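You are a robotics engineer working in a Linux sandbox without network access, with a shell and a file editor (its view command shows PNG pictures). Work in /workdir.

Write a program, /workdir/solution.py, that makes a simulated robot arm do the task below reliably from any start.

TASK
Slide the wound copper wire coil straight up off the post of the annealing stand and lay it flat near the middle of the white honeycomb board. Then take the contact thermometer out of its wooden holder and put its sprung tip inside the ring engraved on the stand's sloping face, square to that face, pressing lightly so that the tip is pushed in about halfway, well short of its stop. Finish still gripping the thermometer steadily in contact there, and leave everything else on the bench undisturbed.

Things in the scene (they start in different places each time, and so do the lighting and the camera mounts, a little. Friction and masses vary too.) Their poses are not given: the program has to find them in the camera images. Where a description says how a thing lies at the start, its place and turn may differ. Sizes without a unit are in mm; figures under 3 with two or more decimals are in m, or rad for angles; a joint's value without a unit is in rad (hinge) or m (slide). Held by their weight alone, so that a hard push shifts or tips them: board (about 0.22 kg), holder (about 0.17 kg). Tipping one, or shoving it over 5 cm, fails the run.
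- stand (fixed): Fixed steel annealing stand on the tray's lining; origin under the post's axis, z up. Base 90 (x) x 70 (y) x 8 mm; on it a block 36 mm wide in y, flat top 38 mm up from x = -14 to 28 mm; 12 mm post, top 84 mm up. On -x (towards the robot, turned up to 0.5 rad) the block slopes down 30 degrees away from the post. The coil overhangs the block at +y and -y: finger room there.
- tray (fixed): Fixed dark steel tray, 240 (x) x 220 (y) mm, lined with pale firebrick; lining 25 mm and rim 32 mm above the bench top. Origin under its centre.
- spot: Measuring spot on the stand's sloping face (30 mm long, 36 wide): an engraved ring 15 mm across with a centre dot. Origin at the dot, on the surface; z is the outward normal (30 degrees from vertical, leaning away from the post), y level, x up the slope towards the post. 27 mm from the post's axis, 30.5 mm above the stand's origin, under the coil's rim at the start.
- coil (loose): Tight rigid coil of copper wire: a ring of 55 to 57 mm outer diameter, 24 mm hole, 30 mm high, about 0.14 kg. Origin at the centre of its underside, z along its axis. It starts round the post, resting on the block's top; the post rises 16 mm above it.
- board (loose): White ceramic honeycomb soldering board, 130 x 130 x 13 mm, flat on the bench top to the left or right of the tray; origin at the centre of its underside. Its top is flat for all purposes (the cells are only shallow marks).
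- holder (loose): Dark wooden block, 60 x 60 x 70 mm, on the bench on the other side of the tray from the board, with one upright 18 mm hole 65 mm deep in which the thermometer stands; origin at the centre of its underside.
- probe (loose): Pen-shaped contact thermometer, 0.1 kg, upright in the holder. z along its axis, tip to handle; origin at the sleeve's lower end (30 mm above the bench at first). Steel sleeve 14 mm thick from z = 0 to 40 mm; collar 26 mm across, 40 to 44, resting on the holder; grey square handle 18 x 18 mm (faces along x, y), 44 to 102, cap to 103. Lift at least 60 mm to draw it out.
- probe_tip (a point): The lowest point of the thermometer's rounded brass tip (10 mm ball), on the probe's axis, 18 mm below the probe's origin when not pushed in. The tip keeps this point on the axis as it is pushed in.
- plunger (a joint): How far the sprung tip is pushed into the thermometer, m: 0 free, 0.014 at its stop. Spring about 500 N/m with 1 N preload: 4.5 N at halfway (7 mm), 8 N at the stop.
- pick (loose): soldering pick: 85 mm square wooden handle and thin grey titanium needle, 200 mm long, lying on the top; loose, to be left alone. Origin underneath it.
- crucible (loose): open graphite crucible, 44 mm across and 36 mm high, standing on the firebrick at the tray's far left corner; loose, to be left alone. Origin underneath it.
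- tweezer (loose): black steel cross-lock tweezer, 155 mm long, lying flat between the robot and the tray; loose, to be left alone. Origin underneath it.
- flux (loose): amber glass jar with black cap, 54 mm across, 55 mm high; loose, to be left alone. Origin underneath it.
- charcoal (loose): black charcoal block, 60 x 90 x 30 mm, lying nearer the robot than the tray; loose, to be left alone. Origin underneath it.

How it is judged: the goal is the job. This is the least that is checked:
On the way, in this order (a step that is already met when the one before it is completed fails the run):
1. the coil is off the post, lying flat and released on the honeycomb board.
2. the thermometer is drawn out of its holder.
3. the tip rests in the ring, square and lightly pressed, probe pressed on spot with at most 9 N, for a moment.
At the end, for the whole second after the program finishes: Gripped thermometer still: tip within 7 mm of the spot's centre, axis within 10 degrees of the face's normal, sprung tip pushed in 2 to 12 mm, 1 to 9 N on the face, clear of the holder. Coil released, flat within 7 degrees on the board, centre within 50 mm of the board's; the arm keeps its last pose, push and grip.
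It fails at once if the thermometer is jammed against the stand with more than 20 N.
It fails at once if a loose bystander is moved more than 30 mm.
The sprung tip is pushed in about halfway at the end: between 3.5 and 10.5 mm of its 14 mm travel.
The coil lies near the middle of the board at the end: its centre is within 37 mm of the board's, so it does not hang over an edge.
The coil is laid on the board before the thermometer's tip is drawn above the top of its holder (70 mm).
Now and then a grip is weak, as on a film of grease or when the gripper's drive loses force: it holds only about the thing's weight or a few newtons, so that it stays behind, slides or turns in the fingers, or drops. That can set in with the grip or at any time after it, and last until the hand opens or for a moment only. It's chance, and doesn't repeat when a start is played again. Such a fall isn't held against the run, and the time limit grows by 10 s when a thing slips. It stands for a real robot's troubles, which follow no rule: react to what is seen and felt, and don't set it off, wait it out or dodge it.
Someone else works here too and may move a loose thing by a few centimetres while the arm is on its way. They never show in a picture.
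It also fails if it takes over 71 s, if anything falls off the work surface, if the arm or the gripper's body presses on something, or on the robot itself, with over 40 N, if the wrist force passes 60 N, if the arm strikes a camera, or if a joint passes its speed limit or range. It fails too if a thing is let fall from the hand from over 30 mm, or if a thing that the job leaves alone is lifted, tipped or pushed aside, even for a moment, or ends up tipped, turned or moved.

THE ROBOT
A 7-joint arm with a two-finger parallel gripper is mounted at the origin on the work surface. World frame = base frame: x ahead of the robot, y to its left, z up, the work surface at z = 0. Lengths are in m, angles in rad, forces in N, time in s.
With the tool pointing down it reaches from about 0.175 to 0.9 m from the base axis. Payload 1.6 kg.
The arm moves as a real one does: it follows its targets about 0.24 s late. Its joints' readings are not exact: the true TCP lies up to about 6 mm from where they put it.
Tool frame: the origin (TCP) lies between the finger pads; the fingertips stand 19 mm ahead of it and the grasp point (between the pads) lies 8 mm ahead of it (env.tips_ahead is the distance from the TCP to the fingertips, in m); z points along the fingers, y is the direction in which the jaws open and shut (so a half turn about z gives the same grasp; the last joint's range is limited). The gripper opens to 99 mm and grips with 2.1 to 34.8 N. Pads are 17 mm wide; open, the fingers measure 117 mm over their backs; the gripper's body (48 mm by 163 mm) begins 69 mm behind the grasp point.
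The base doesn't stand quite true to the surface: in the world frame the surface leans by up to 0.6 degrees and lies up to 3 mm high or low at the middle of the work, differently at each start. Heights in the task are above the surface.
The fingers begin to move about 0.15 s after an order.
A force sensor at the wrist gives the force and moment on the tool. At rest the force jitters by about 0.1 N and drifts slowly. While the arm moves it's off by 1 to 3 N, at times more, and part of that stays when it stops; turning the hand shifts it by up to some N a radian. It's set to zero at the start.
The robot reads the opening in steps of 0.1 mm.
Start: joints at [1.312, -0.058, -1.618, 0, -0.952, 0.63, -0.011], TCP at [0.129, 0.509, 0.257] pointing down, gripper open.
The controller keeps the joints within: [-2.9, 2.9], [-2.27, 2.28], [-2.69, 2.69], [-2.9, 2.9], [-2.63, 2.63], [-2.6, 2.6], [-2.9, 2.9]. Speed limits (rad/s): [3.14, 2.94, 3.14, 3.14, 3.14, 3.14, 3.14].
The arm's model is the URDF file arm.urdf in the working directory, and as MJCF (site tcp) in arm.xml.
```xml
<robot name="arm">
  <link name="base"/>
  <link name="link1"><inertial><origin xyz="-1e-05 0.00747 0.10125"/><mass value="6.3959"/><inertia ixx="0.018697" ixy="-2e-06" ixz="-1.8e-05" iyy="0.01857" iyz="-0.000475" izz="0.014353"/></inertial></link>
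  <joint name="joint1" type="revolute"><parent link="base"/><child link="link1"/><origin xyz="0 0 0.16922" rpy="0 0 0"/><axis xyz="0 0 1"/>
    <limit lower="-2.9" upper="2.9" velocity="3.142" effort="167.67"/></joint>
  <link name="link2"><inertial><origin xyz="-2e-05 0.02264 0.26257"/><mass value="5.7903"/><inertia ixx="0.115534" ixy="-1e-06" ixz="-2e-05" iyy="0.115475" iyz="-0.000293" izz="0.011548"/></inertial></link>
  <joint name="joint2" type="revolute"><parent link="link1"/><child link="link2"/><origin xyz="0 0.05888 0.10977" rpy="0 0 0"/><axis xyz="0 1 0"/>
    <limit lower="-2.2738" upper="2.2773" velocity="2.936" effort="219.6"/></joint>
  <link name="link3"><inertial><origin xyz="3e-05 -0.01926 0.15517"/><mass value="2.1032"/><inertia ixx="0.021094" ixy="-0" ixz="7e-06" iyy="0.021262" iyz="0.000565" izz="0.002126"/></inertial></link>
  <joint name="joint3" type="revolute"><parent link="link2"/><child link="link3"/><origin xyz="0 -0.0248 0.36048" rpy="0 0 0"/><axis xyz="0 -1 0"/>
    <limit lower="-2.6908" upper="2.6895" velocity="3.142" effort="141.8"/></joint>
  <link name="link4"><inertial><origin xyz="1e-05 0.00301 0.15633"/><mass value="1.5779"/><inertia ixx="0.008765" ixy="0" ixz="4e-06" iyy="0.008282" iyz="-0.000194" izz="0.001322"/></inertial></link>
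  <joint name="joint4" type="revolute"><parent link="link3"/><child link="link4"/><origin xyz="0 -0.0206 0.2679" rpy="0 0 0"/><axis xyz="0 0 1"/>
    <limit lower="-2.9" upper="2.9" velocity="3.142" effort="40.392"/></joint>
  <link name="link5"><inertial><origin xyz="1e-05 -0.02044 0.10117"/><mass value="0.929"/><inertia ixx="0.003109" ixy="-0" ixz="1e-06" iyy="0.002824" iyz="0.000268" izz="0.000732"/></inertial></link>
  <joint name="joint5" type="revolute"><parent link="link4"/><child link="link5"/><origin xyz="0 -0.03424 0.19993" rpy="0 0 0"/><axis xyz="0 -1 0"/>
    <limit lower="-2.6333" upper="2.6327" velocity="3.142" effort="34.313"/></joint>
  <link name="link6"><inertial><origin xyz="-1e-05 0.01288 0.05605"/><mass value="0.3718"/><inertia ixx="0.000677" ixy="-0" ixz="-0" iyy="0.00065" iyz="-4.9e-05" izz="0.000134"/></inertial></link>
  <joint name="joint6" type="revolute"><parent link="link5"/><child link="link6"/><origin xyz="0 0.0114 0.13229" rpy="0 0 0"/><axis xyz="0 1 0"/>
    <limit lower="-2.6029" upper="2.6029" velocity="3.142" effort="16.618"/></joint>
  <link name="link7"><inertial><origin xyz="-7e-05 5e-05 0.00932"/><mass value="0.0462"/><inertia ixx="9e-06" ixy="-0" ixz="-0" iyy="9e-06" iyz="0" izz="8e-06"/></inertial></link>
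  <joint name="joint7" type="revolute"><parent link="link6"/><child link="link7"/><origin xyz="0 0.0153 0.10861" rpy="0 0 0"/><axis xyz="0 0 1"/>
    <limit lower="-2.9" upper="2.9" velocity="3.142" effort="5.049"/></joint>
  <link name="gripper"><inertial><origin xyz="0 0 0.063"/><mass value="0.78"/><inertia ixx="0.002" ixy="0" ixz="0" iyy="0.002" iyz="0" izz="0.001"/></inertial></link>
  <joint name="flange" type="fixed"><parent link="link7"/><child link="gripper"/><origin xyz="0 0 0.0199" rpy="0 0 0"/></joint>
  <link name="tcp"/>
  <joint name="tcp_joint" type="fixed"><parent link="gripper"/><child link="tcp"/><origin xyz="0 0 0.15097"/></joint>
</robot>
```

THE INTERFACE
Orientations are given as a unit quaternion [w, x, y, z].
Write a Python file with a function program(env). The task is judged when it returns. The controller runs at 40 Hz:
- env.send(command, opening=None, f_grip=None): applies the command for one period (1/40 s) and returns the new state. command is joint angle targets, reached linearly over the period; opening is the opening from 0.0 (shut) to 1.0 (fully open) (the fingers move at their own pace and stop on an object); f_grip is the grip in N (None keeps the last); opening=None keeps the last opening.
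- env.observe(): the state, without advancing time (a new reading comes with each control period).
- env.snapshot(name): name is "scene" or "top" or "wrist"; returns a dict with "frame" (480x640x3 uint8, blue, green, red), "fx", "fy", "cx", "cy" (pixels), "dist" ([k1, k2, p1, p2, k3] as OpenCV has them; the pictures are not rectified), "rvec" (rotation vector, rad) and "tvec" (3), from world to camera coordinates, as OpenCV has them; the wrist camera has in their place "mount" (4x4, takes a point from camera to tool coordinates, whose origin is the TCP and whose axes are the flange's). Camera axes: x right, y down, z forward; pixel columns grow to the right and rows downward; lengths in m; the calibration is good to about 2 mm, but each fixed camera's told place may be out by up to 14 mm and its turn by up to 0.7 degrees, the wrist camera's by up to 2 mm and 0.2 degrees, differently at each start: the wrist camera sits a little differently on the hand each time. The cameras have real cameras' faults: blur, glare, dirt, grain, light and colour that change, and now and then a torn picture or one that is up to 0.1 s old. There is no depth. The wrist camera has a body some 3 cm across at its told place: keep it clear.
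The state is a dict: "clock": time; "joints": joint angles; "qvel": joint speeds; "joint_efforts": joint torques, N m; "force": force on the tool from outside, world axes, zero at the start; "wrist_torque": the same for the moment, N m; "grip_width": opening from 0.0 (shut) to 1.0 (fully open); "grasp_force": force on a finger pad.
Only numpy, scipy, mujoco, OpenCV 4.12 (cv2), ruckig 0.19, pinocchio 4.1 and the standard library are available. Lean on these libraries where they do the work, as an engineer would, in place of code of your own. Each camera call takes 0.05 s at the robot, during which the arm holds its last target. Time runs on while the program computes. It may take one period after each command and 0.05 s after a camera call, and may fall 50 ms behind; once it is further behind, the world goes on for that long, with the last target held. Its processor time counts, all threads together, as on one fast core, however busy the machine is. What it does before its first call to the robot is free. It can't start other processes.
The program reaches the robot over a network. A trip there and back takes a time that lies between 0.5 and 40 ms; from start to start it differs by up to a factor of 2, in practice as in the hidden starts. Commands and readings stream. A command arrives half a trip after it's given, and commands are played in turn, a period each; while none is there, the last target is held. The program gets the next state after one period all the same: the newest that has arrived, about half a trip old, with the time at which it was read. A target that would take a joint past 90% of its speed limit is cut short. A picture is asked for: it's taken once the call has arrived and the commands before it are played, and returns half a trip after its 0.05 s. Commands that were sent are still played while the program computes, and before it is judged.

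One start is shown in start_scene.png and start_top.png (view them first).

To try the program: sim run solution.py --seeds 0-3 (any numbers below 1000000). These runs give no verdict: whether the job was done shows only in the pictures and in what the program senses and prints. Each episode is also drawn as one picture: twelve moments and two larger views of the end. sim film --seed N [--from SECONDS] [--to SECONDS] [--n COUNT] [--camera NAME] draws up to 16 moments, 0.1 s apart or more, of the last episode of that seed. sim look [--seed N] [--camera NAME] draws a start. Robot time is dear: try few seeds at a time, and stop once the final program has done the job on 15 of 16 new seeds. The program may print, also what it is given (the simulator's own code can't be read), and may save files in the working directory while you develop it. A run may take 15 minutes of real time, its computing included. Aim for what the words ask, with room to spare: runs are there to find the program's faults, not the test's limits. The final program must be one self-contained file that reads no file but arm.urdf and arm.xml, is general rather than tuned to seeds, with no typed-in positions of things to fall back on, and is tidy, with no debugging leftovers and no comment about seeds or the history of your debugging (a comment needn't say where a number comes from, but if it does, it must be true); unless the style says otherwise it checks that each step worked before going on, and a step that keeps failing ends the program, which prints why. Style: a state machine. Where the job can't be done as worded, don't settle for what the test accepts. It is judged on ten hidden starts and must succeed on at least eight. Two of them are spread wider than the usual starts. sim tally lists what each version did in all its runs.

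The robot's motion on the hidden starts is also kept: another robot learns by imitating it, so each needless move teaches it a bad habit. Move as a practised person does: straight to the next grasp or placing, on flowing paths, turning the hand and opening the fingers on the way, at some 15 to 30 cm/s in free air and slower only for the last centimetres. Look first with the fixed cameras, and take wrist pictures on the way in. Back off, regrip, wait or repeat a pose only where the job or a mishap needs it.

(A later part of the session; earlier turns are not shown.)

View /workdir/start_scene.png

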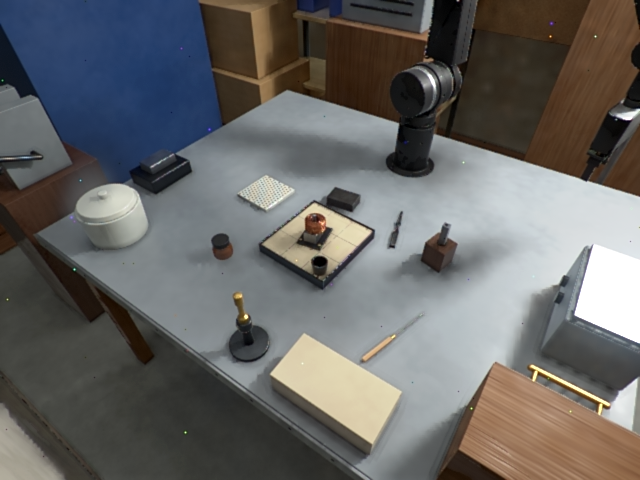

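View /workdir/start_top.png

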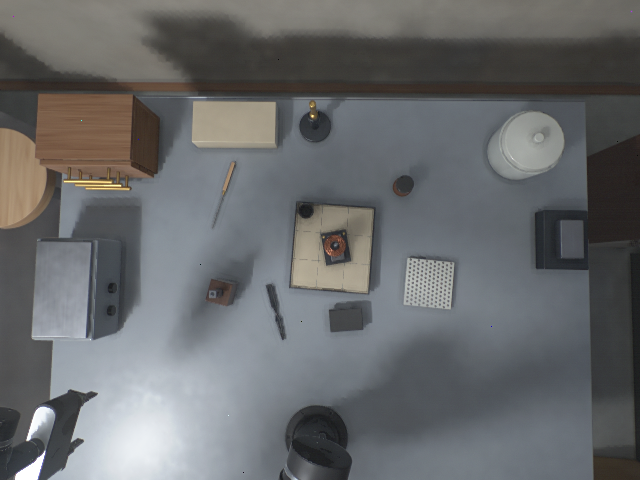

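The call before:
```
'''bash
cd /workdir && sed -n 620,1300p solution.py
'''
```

```text
    def run(self, done, timeout=8.0):
        """Keep moving until `done()`; False if the time ran out first."""
        for _ in range(round(timeout / PERIOD)):
            if done():
                return True
            self.tick()
        return False

    def wait(self, seconds):
        self.run(lambda: False, seconds)

    def flow(self, distance=0.0):
        """Run until the commanded pose is within `distance` of the goal."""
        self.run(lambda: extent(self.goal - self.target()) <= distance)

    def arrive(self, distance, unless=lambda: False):
        """Run until the hand itself is within `distance` of the goal, or has had time to settle."""
        def done():
            return extent(self.lag()) <= distance or unless()
        self.run(lambda: done() or not self.strokes)
        self.run(done, 0.8)

    def feel(self, pose, speed, distance=1 * MM, threshold=None):
        """Move to the pose unless the force along the hand's path jumps by `threshold`; True if it does."""
        threshold = threshold or 2.0 + 45 * speed
        self.head_for(pose, speed)
        against = -self.lag()[:3] / max(np.linalg.norm(self.lag()[:3]), 3 * MM)

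        def touched():
            return (self.force(2) - self.earlier_force()) @ against > threshold
        self.arrive(distance, touched)
        return touched()

    def close(self):
        """Shut the fingers and wait until they stop."""
        self.opening = 0.0
        self.wait(0.25)
        self.run(lambda: abs(self.history[-4]["grip_width"] - self.state["grip_width"]) < 0.003, 1.5)

    def fixed_view(self, name):
        shot = self.env.snapshot(name)
        self.record(self.env.observe())
        to_camera = moved(np.eye(4), np.ravel(shot["tvec"]))
        to_camera[:3, :3] = cv2.Rodrigues(np.asarray(shot["rvec"], float))[0]
        return View(shot, np.linalg.inv(to_camera))

    def wrist_view(self):
        """A wrist picture, and the hand's pose at the moment it was taken."""
        shot = self.env.snapshot("wrist")
        self.record(self.env.observe())
        clocks = [state["clock"] for state in self.history]
        joints = np.array([state["joints"] for state in self.history])
        hand = self.forward([np.interp(clocks[-1] - 0.05, clocks, joint) for joint in joints.T])
        fingers = [(FINGER, hand @ frame(yaw=yaw) @ frame((0, self.width / 2, 0))) for yaw in (0, np.pi)]
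        return View(shot, hand @ np.linalg.inv(TOOL_TO_HAND) @ shot["mount"], [(PALM, hand), *fingers]), hand


# ---------------------------------------------------------------- the job

def line_of_sight(view, place):
    """The step towards the camera that rises by one metre."""
    return (view.pose[:3, 3] - place) / (view.pose[2, 3] - place[2])


def tipwards(probe):
    return np.arctan2(-probe[1, 2], -probe[0, 2])


def coil_grasps(coil):
    """Ways to grip a fallen coil, each as the hand's pose and the coil's frame that goes with it.

    A coil on its side is gripped aslant, so that the hand can lay it flat by leaning the other way."""
    centre, axis = coil[:3, 3], coil[:3, 2] * np.copysign(1, coil[2, 2])
    lean, towards = np.arccos(min(axis[2], 1)), np.arctan2(axis[1], axis[0])
    if lean < FLAT:
        options = [(yaw, 0) for yaw in np.linspace(-1.5, 1.5, 13)]
    else:
        yaw = wrap(towards, np.pi)
        lean *= np.cos(towards - yaw)
        options = [(yaw, lean)] + [(yaw, lean - np.copysign(np.pi, lean))] * int(abs(lean) > 1.4)
    return [(frame(centre + 3 * MM * UP, yaw, np.copysign(0.8, lean) * (abs(lean) > 0.75)), frame(centre, yaw, lean))
            for yaw, lean in options]


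def probe_grasp(probe):
    """A fallen probe is gripped aslant with its tip on the camera's side: the hand's pose and the probe's frame."""
    bearing = np.arctan2(probe[1, 3], probe[0, 3])
    yaw = bearing + np.clip(wrap(tipwards(probe) - bearing), -2.65, 2.65)
    return frame(backed(probe, -12 * MM)[:3, 3] + 5 * MM * UP, yaw, -0.55), frame(probe[:3, 3], yaw, -tilt(probe))


# What is gripped: how far it can be lifted and still be put straight back, and the states that follow a good
# grip, a poor one and its loss.
Load = namedtuple("Load", "name width guided carry retry search")
COIL_LOAD = Load("coil", 56 * MM, 35 * MM, "lay_coil", "grasp_coil", "find_coil")
PROBE_LOAD = Load("thermometer", 18 * MM, 35 * MM, "draw_probe", "grasp_probe", "find_probe")

# A grip as it was taken: the hand's pose, the load's pose in the hand, and the load's own pose if it had fallen.
Grip = namedtuple("Grip", "load hand held fallen")


class Job:
    """The state machine: each state is a method that returns the name of the next one, or raises Failure."""

    ATTEMPTS = 4

    def __init__(self, env):
        self.arm = Arm(env)
        self.failures = Counter()
        self.tray = self.stand = self.coil = self.board = self.holder = None
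        self.held = np.eye(4)  # pose of the gripped thing in the hand's frame
        self.grip = None
        self.fallen = None  # hand pose and thing's pose for picking up what was dropped
        self.blocked_grasps = []
        self.sight = None  # direction from the probe's tip to the wrist camera, in the probe's frame
        self.force_zero = None

    def run(self):
        state = "survey"
        while state != "done":
            try:
                state = getattr(self, state)()
            except Failure as failure:
                self.arm.stop()
                self.failures[state] += 1
                print(f"{self.arm.state['clock']:.1f} s, {state}: {failure}")
                if self.failures[state] >= self.ATTEMPTS:
                    print(f"Giving up: {state} keeps failing.")
                    return
                state = failure.then
        print(f"{self.arm.state['clock']:.1f} s: done.")

    # -------- moves shared by the states

    def hand_for(self, pose):
        """The hand's pose that brings what it holds (or its own grasp point, if empty) to the pose."""
        return pose @ np.linalg.inv(self.held)

    def home_in(self, aim, see, far, near, agreement, failure):
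        """Swing in over the aim at `far` and come down its z axis towards `near` while wrist pictures correct it.

        `see` returns a better aim, or None. Returns, with the hand still moving, once two pictures agree."""
        arm = self.arm
        if sideways(aim, arm.goal_pose() @ self.held) > 0.04:
            arm.head_for(self.hand_for(backed(aim, far)), TRAVEL)
            arm.flow(0.035)
        arm.head_for(self.hand_for(backed(aim, near)), APPROACH)

        def in_view():
            x, y, z = relative(aim, arm.hand @ self.held)[:3, 3]
            return np.hypot(x, y) < 0.04 and z > near - 0.01
        arm.run(in_view, 1.5)
        last = None
        for picture in range(8):
            found = see(*arm.wrist_view())
            if found is not None:
                if last is not None:
                    x, y, z = (last - self.hand_for(found))[:3, 3] @ found[:3, :3]
                    if np.hypot(x, y) < agreement and abs(z) < 8 * MM:
                        return backed(found, z / 2)
                last = self.hand_for(found)
                arm.head_for(self.hand_for(backed(found, near)), APPROACH)
            arm.wait(0.15 if picture else 0.25)
            arm.flow(0.02)
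        arm.head_for(self.hand_for(backed(aim, far)), LIFT)
        arm.arrive(0.02)
        raise failure

    def take(self, load, aim, speed, thing=None):
        """Go down to the aim and grip, and from then on keep an eye on the grip. Returns the next state."""
        arm = self.arm
        if arm.feel(aim, speed, 3 * MM):
            arm.halt()
            blocked = relative(aim, arm.hand)[2, 3] > 8 * MM
            arm.head_for(backed(arm.hand, 0.05 if blocked else 2 * MM), APPROACH)
            arm.flow()
            if blocked:
                self.blocked_grasps.append(aim)
                raise Failure(f"the fingers met something on the way to the {load.name}", load.search)
        arm.close()
        if abs(arm.width - load.width) > 5 * MM:
            width = arm.width
            self.release(OPENING)
            raise Failure(f"the fingers closed to {width / MM:.0f} mm on the {load.name}", load.retry if thing is None else load.search)
        self.held = np.eye(4) if thing is None else relative(arm.hand, thing)
        self.grip = Grip(load, arm.goal_pose(), self.held, thing)
        arm.watch = self.watch_grip
        return load.carry

    def watch_for_loss(self):
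        load = self.grip.load
        if self.arm.width < load.width - 7 * MM:
            self.arm.watch, self.arm.opening, self.held = None, OPENING, np.eye(4)
            raise Failure(f"the {load.name} slipped out of the fingers", load.search)

    def watch_grip(self):
        arm, load = self.arm, self.grip.load
        self.watch_for_loss()
        if np.linalg.norm((arm.hand - self.grip.hand)[:3, 3]) > load.guided:
            arm.watch = self.watch_for_loss
        elif all(state["grasp_force"] < GRIP / 2 for state in arm.history[-2:]):
            arm.watch = self.watch_for_loss
            raise Failure(f"the grip on the {load.name} is weak", "regrip")

    def release(self, opening):
        arm = self.arm
        arm.watch, arm.opening, self.held = None, opening, np.eye(4)
        clear = min(arm.width + 10 * MM, opening * FULL_OPENING - 2 * MM)
        arm.run(lambda: arm.width > clear, 1.0)

    def raise_to(self, height, blend):
        arm = self.arm
        arm.head_for(moved(arm.goal_pose(), max(height - arm.goal[2], 0) * UP), LIFT)
        arm.flow(blend)

    def look_over(self, place, height):
        """Bring the hand upright over a place and take a steady wrist picture."""
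        arm = self.arm
        if np.linalg.norm(place[:2] - arm.goal[:2]) > 0.02:
            self.raise_to(height, 0.04)
        arm.head_for(frame(np.r_[place[:2], height], np.clip(arm.goal[3], -1, 1)), TRAVEL)
        arm.arrive(5 * MM)
        return arm.wrist_view()[0]

    def pick_up(self, load, replan):
        """Grip a fallen thing as planned in `self.fallen`; `replan` gives a better plan from a picture, or None."""
        def see(view, _):
            plan = replan(view)
            self.fallen = plan or self.fallen
            return plan and plan[0]
        grasp = self.fallen[0]
        self.arm.opening = (load.width + 0.02) / FULL_OPENING
        tallest = self.ground(grasp[:3, 3] + grid(0.06, 0.01)).max()
        clear = max(0.035, tallest + 0.02 - grasp[2, 3])
        aim = self.home_in(grasp, see, clear + 0.09, clear + 0.025, 4 * MM,
                           Failure(f"the {load.name} is not where it seemed", load.search))
        self.arm.head_for(backed(aim, clear), APPROACH)
        self.arm.flow(0.003)
        return self.take(load, aim, CAREFUL, self.fallen[1])

    # -------- what the wrist camera finds

    def search_radius(self):
        return np.full(2, 0.07 + 0.03 * min(self.failures.total(), 2))

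    def see_coil_on_stand(self, view, _):
        place, _ = spot_coil(view, self.coil[:3, 3], self.search_radius())
        coil, match = view.locate(COIL, [frame(place)], grid(0.006, 0.0015), STANDING)
        if match < 0.35:
            return None
        guess = frame(coil[:3, 3], heading(self.stand)) @ np.linalg.inv(COIL_ON_STAND)
        stand, match = view.locate(STAND, turns(guess, 0.5, 0.1), grid(0.006, 0.002), STANDING, [(COIL, coil)])
        if match < 0.4:
            return None
        # The fixed camera's error is much the same all over the bench.
        shift = (stand - self.stand)[:3, 3]
        self.tray, self.board, self.holder = (moved(pose, shift) for pose in (self.tray, self.board, self.holder))
        self.stand, self.coil = stand, frame(coil[:3, 3], heading(stand))
        return self.coil

    def coil_on_board(self):
        return frame(self.board[:3, 3] + (BOARD_HEIGHT + COIL_HALF_HEIGHT) * UP, heading(self.arm.goal_pose()))

    def coil_is_laid(self, coil):
        return sideways(self.board, coil) < 0.025 and abs(coil[2, 2]) > np.cos(FLAT)

    def see_board(self, view, hand):
        """Where the held coil is to lie; notes on the way whether it has shifted in the fingers."""
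        expected = hand @ self.held
        coil, match = view.fit(COIL, expected, GRIPPED)
        if match < 0.55 or self.grip.fallen is not None:
            turned = [expected @ frame(pitch=pitch) for pitch in np.linspace(-0.9, 0.9, 16)]
            shifts = grid(0.024, 0.002, hand[:3, 0], hand[:3, 2])
            coil, match = locate_coil(view, [([expected], shifts, GRIPPED, 1, 0.25), (turned, shifts, GRIPPED, 4, 0)])
        x, _, z, _, pitch, _ = coordinates(relative(expected, coil))
        if match > 0.4 and (np.hypot(x, z) > 5 * MM or abs(pitch) > 0.08):
            self.held = self.held @ frame((x, 0, z), pitch=pitch)
        view.screens.append((COIL, coil))
        place, likeness = spot_board(view, self.board[:3, 3], self.search_radius())
        if likeness < 0.5:
            return None
        board, match = view.locate(BOARD, turns(frame(place), 0.78, 0.09), grid(0.018, 0.003), STANDING)
        self.board = level(board) if match > 0.6 else frame(place)
        return self.coil_on_board()

    def see_probe_in_holder(self, view, _):
        place, _ = spot_holder(view, self.holder[:3, 3], self.search_radius())
        holder = view.search(HOLDER, turns(frame(place), 0.78, 0.13), grid(0.014, 0.002))[0]
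        holder, match = view.fit(HOLDER, holder, STANDING, [(HANDLE, holder @ PROBE_IN_HOLDER)])
        if match < 0.45:
            return None
        self.holder = level(holder)
        seat = apply(self.holder, PROBE_IN_HOLDER[:3, 3])
        poses = turns(frame(seat, np.clip(heading(self.arm.goal_pose()), -0.3, 0.3)), 0.75, 0.11)
        probe, match = view.locate(HANDLE_TOP, poses, grid(0.004, 0.0005), SEATED, shrink=1)
        return level(probe) if match > 0.45 else None

    def see_held_probe(self, view, hand, shape=PROBE):
        """Measure how the probe sits in the fingers; True if it could be seen."""
        unmeasured = self.grip.fallen is not None
        probe, match = locate_held_probe(view, shape, hand @ self.grip.held, hand @ self.held, 10 if unmeasured else 2)
        if match < 0.35:
            return False
        self.held = relative(hand, probe)
        if unmeasured:
            self.grip = self.grip._replace(held=self.held, fallen=None)
        return True

    def probe_on_spot(self):
        """The probe's pose when it stands square on the spot, its tip just touching."""
        return level(self.stand) @ SPOT_ON_STAND @ frame(-TIP)

    def see_spot(self, view, hand, shape=PROBE):
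        if not self.see_held_probe(view, hand, shape):
            return None
        shifted = relative(self.grip.held, self.held)
        if tilt(shifted) > 0.14 or abs(shifted[2, 3]) > 16 * MM:
            raise Failure("the thermometer has shifted in the fingers", "reseat_probe")
        probe = hand @ self.held
< truncated lines 320-328 >
...(view, hand):
            return None
        screens = [(PROBE, hand @ self.held)]
        holder, match = view.locate(HOLDER, [self.holder], grid(0.04, 0.002), STANDING, screens)
        corners = apply(holder, box(60, 60, 70, 70) * MM)
        if match > 0.6 and np.mean(view.hidden(corners, screens)) < 0.6:
            self.holder = level(holder)
        return self.holder @ PROBE_IN_HOLDER

    def red_spot(self, view, radius):
        """The most coil-like patch of colour round the hand's place, and how like it is."""
        def allowed(x, y):
            places = np.stack([x, y, np.full_like(x, 0.05)], axis=-1)
            visible = ~view.hidden(places.reshape(-1, 3)).reshape(x.shape)
            return visible & (np.linalg.norm(places[..., :2] - self.holder[:2, 3], axis=-1) > 0.06)
        return spot_coil(view, np.r_[self.arm.hand[:2, 3], 0.035], (radius, radius), allowed, hole=0)

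    def ground(self, points):
        """Height above the bench of the known things at the points."""
        height = np.zeros(len(points))
        for pose, centre, half, top in (
                (self.board, 0, (65, 65), 13), (self.tray, 0, (122, 112), 32), (self.tray, 0, (113, 103), 25),
                (self.stand, -3, (46, 36), 33), (self.stand, -6, (35, 19), 63), (self.stand, 0, (7, 7), 109),
                (self.holder, 0, (32, 32), 70)):
            local = apply(np.linalg.inv(pose), points)[:, :2] / MM - (centre, 0)
            height[np.all(np.abs(local) < half, axis=1)] = top * MM
        return height

    def see_fallen_coil(self, view):
        place, _ = self.red_spot(view, 0.16)
        ray = line_of_sight(view, place)
        shifts = grid(0.016, 0.002)

        def resting(half_height):
            floors = np.array([0, 13, 25, 33, 63]) * MM
            centres = place + np.outer(self.tray[2, 3] + floors + half_height - place[2], ray)
            return centres[np.isclose(self.ground(centres), floors)]

        def leaning(centre, lean, count):
            return [frame(centre, yaw, lean) for yaw in np.arange(count) * 2 * np.pi / count]
        flat = [frame(centre) for centre in resting(COIL_HALF_HEIGHT)]
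        on_edge = [pose for centre in resting(COIL_LOAD.width / 2) for pose in leaning(centre, np.pi / 2, 24)]
        propped = [pose for lean, count in ((0, 1), (0.3, 8), (0.6, 12), (0.95, 16), (1.3, 16)) for pose in leaning(place, lean, count)]
        anywhere = np.vstack([shifts + (height - place[2]) * ray for height in (0.02, 0.032, 0.045, 0.06, 0.08)])
        coil, match = locate_coil(view, [(flat, shifts, LYING, 2, 0.25), (on_edge, shifts, LYING, 4, 0.15),
                                         (propped, anywhere, TUMBLED, 6, 0)])
        return coil if match > 0.4 else None

    def see_fallen_probe(self, view, centre, radius, candidates):
        """The pose of a fallen probe whose brass ball lies within `radius` of `centre`, or None."""
        bench = self.tray[2, 3]

        def lying(place, yaw, ball_height, grip_height=None):
            ball = place + (bench + ball_height - place[2]) * line_of_sight(view, place)
            if grip_height is None:
                grip_height = self.ground(apply(frame(ball, yaw), [(-0.093, 0, 0)]))[0] + 0.011
            lean = np.arccos(np.clip((grip_height - ball_height) / 0.093, -0.6, 0.6))
            return frame(ball, yaw, -lean) @ frame((0, 0, 0.093))

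        def ranked(results):
            return sorted(((score / max(length, 200) + probe_likeness(view, pose), pose, place)
                           for (score, length, pose), place in results), key=lambda entry: -entry[0])
        wobble = twists(y=np.arange(-9, 10), z=(-3, 0, 3), about_x=np.arange(-6, 7, 1.5))
        rough = []
        for place in brass_spots(view, centre, radius, candidates):
            height = self.ground(place[None])[0] + 0.012
            poses = [lying(place, yaw, height, height) for yaw in np.arange(36) * np.pi / 18]
            rough += [(result, place) for result in view.scan(PROBE, poses, wobble)]
        fine = []
        for _, pose, place in ranked(rough)[:3]:
            poses = [lying(place, tipwards(pose), height) for height in (0.006, 0.016, 0.031, 0.04)]
            fine += [(result, place) for result in view.scan(PROBE, poses, wobble / 2, shrink=1)]
        if not fine:
            return None
        merit, probe, _ = ranked(fine)[0]
        probe, match = view.fit(PROBE, probe, LYING)
        return probe if merit > 0.5 and match > 0.33 else None

    def awkwardness(self, view, hand):
        """Low for a grasp not yet tried, with clear ground under the fingers, room for palm and camera, and
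        little turning."""
        prints = apply(level(hand), np.vstack([grid(0.012, 0.003) + (0, side * 0.043, -0.012) for side in (-1, 1)]))
        blocked = np.mean(self.tray[2, 3] + self.ground(prints) > prints[:, 2])
        pixels = np.float32(view.project(prints)[0]).reshape(2, -1, 2)
        clutter = np.log(cv2.remap(view.smooth, pixels, None, cv2.INTER_LINEAR) + 15).std(axis=1).mean()
        x, y, z = apply(np.linalg.inv(hand), [apply(self.stand, (0, 0, 0.084)), apply(self.holder, (0, 0, 0.133))]).T
        crowded = np.any((x > -0.045) & (x < np.where(z > 0.11, 0.11, 0.045)) & (np.abs(y) < 0.105) & (z > 0.05))
        tried = sum(extent(coordinates(relative(earlier, hand))) < 0.06 for earlier in self.blocked_grasps)
        return 10 * blocked + 3 * clutter + 5 * crowded + 2 * tried + 0.2 * abs(heading(hand)) + 0.5 * max(hand[0, 2], 0)

    # -------- states of the plain job

    def survey(self):
        view = self.arm.fixed_view(("top", "scene")[self.failures["survey"] % 2])
        likeness = {}
        tray, likeness["tray"] = spot_tray(view, WORK_AREA_CENTRE, (0.25, 0.25))
        coil, likeness["coil"] = spot_coil(view, apply(COIL_ON_STAND, tray), (0.08, 0.08))
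        row = tray * (1, 1, 0) - (0.08, 0, 0)
        board, likeness["board"] = spot_board(view, row, (0.22, 0.48), lambda x, y: np.abs(y - tray[1]) > 0.15)
        holder, likeness["holder"] = spot_holder(view, row + (0, 0.32 * np.sign(tray[1] - board[1]), 0), (0.2, 0.19))
        weakest = min(likeness, key=likeness.get)
        if likeness[weakest] < 0.5:
            raise Failure(f"the {weakest} is not to be seen", "survey")
        stands = turns(frame(coil) @ np.linalg.inv(COIL_ON_STAND), 0.7, 0.1)
        self.stand = view.search(STAND, stands, grid(0.006, 0.002), [(COIL, frame(coil))])[0]
        self.tray = view.search(TRAY, turns(frame(tray * (1, 1, 0)), 0.36, 0.03), grid(0.016, 0.002))[0]
        self.coil, self.board = frame(coil, heading(self.stand)), frame(board)
        self.holder = view.search(HOLDER, turns(frame(holder), 0.78, 0.13), grid(0.016, 0.002))[0]
        return "grasp_coil"

    def grasp_coil(self):
        self.arm.opening = 1.0
        aim = self.home_in(self.coil, self.see_coil_on_stand, 0.135, 0.05, 4 * MM,
                           Failure("the wrist camera does not find the coil on the stand", "grasp_coil"))
        return self.take(COIL_LOAD, aim, APPROACH)

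    def lay_coil(self):
        arm = self.arm
        self.raise_to(COIL_CARRY_HEIGHT, 0.028)
        aim = self.home_in(self.coil_on_board(), self.see_board, 0.12, 0.04, 10 * MM,
                           Failure("the wrist camera does not find the board", "lay_coil"))
        arm.head_for(self.hand_for(backed(aim, 11 * MM if self.grip.fallen is None else 20 * MM)), APPROACH)
        arm.flow(0.003)
        if not arm.feel(self.hand_for(backed(aim, -20 * MM)), CREEP):
            raise Failure("the coil does not touch the board", "lay_coil")
        arm.halt()
        self.coil = arm.hand @ self.held
        self.release(OPENING)
        return "check_coil"

    def check_coil(self):
        for _ in range(3):
            coil, match = self.arm.wrist_view()[0].locate(COIL, [self.coil], grid(0.008, 0.002), TUMBLED)
            if match > 0.4 and self.coil_is_laid(coil):
                return "grasp_probe"
        raise Failure("the coil does not lie flat in the middle of the board", "find_coil")

    def grasp_probe(self):
        arm = self.arm
        seat = self.holder @ PROBE_IN_HOLDER
        if sideways(seat, arm.goal_pose()) > 0.04:
            self.raise_to(0.15, 0.075)
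        aim = self.home_in(seat, self.see_probe_in_holder, 0.135, 0.052, 4 * MM,
                           Failure("the wrist camera does not find the thermometer in its holder", "find_probe"))
        return self.take(PROBE_LOAD, aim, APPROACH)

    def draw_probe(self):
        self.raise_to(PROBE_CARRY_HEIGHT, 0.04)
        return "touch_spot" if self.grip.fallen is None else "reseat_probe"

    def touch_spot(self):
        arm = self.arm
        aim = self.home_in(self.probe_on_spot(), self.see_spot, 0.095, 0.022, 3 * MM,
                           Failure("the wrist camera does not find the spot", "reseat_probe"))
        # The last stretch follows the camera's line of sight, along which an error of depth does no harm.
        inwards = -aim[:3, :3] @ self.sight / np.linalg.norm(self.sight)
        arm.head_for(self.hand_for(moved(aim, -11 * MM * inwards)), APPROACH)
        arm.flow(0.003)
        if not arm.feel(self.hand_for(moved(aim, 18 * MM * inwards)), CREEP, threshold=TOUCH):
            raise Failure("the tip does not bear on the stand", "reseat_probe")
        self.force_zero = arm.earlier_force()
        pushed_in = (TOUCH - PRELOAD) / SPRING
        touch = moved(arm.hand, -pushed_in * inwards)
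        arm.stop()
        arm.head_for(moved(touch, -HALFWAY * aim[:3, 2]), CREEP)
        return "press"

    def press(self):
        """Bring the spring's force to that of half its travel, and see that it stays there."""
        arm = self.arm
        normal = self.probe_on_spot()[:3, 2]

        def excess():
            return (arm.force(8) - self.force_zero) @ normal - PRELOAD - SPRING * HALFWAY
        for _ in range(3):
            arm.arrive(0.4 * MM)
            arm.wait(0.2)
            if abs(excess()) < 0.7:
                break
            arm.head_for(moved(arm.goal_pose(), np.clip(excess() / SPRING, -5 * MM, 5 * MM) * normal), CREEP)
        else:
            raise Failure("the force does not follow the hand, so the thermometer slides in the fingers", "reseat_probe")
        before = excess()
        if self.see_spot(*arm.wrist_view(), PROBE_BODY) is not None:
            probe = relative(self.stand @ SPOT_ON_STAND, arm.hand @ self.held)
            miss = np.linalg.norm((probe[:3, 3] - probe[:3, 2] * probe[2, 3] / probe[2, 2])[:2])
            if miss > 4.5 * MM or tilt(probe) > 0.1:
                raise Failure(f"the tip is {miss / MM:.0f} mm off the spot, {np.degrees(tilt(probe)):.0f} degrees from square", "touch_spot")
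        arm.wait(0.3)
        if abs(excess()) > 0.9 or excess() < before - 0.5:
            raise Failure("the force on the tip does not hold", "press")
        return "done"

    # -------- states after a mishap

    def regrip(self):
        """Put a weakly held thing straight back, open the hand and grip it afresh."""
        load, place, _, thing = self.grip
        if self.arm.feel(place, CAREFUL, 2 * MM):
            self.arm.halt()
        self.release((load.width + 0.016) / FULL_OPENING)
        return self.take(load, place, CAREFUL, thing)

    def find_coil(self):
        """Look for a coil that stayed behind or fell: below the hand first, then where a fixed camera suggests."""
        arm = self.arm
        arm.opening = 1.0
        place, tries = arm.hand[:3, 3], self.failures["find_coil"]
        if tries:
            place, _ = self.red_spot(arm.fixed_view(("top", "scene")[tries % 2]), 0.35)
        view = self.look_over(place, 0.19)
        coil = self.see_fallen_coil(view)
        if coil is None:
            raise Failure("the coil is not to be seen", "find_coil")
        if sideways(self.stand, coil) < 0.014 and abs(coil[2, 2]) > np.cos(0.6):
            self.coil = frame(apply(self.stand, COIL_ON_STAND[:3, 3]), heading(self.stand))
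            return "grasp_coil"
        if self.coil_is_laid(coil):
            return "grasp_probe"
        self.fallen = min(coil_grasps(coil), key=lambda option: self.awkwardness(view, option[0]))
        return "pick_up_coil"

    def pick_up_coil(self):
        def replan(view):
            coil, match = view.locate(COIL, [self.fallen[1]], grid(0.03, 0.0015), LYING)
            shift = (coil - self.fallen[1])[:3, 3]
            return [moved(pose, shift) for pose in self.fallen] if match > 0.4 else None
        return self.pick_up(COIL_LOAD, replan)

    def find_probe(self):
        """Look for a thermometer that stayed behind or fell: below the hand first, then along its way."""
        arm = self.arm
        arm.opening = 1.0
        holder, spot = self.holder[:3, 3], self.probe_on_spot()[:3, 3]
        place = (arm.hand[:3, 3], 0.75 * spot, 0.4 * (holder + spot), holder)[self.failures["find_probe"]]
        view = self.look_over(place, 0.22)
        if sideways(self.holder, arm.hand) < 0.12 and self.see_probe_in_holder(view, None) is not None:
            return "grasp_probe"
        probe = self.see_fallen_probe(view, np.r_[place[:2], 0.02], 0.28, 6)
        if probe is None:
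            raise Failure("the thermometer is not to be seen", "find_probe")
        self.fallen = probe_grasp(probe)
        return "pick_up_probe"

    def pick_up_probe(self):
        def replan(view):
            probe = self.see_fallen_probe(view, apply(self.fallen[1], TIP), 0.045, 2)
            return None if probe is None else probe_grasp(probe)
        return self.pick_up(PROBE_LOAD, replan)

    def reseat_probe(self):
        """Stand the thermometer back in its holder, to grip it afresh."""
        arm = self.arm
        spot = self.probe_on_spot()
        if np.linalg.norm(relative(spot, arm.hand @ self.held)[:3, 3]) < 0.08:
            arm.head_for(moved(arm.goal_pose(), 0.11 * spot[:3, 2]), LIFT)
            arm.flow(0.04)
        aim = self.home_in(self.holder @ PROBE_IN_HOLDER, self.see_empty_holder, 0.14, 0.085, 2 * MM,
                           Failure("the wrist camera does not find the holder", "reseat_probe"))
        height = 0.064
        # The camera judges the tip's place least well along x, so that is where the hand feels for the hole.
        for offset in np.array([0, 2.5, -2.5, 5, -5]) * MM:
            arm.head_for(self.hand_for(aim @ frame((offset, 0, height))), APPROACH)
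            arm.flow(0.001)
            arm.feel(self.hand_for(aim @ frame((offset, 0, -4 * MM))), CAREFUL)
            arm.halt()
            height = relative(aim, arm.hand @ self.held)[2, 3] + 9 * MM
            if height < 18 * MM:
                self.release(OPENING)
                return "grasp_probe"
            arm.head_for(self.hand_for(aim @ frame((offset, 0, height))), APPROACH)
            arm.arrive(2 * MM)
        raise Failure("the thermometer does not enter its holder", "reseat_probe")


def program(env):
    Job(env).run()
```

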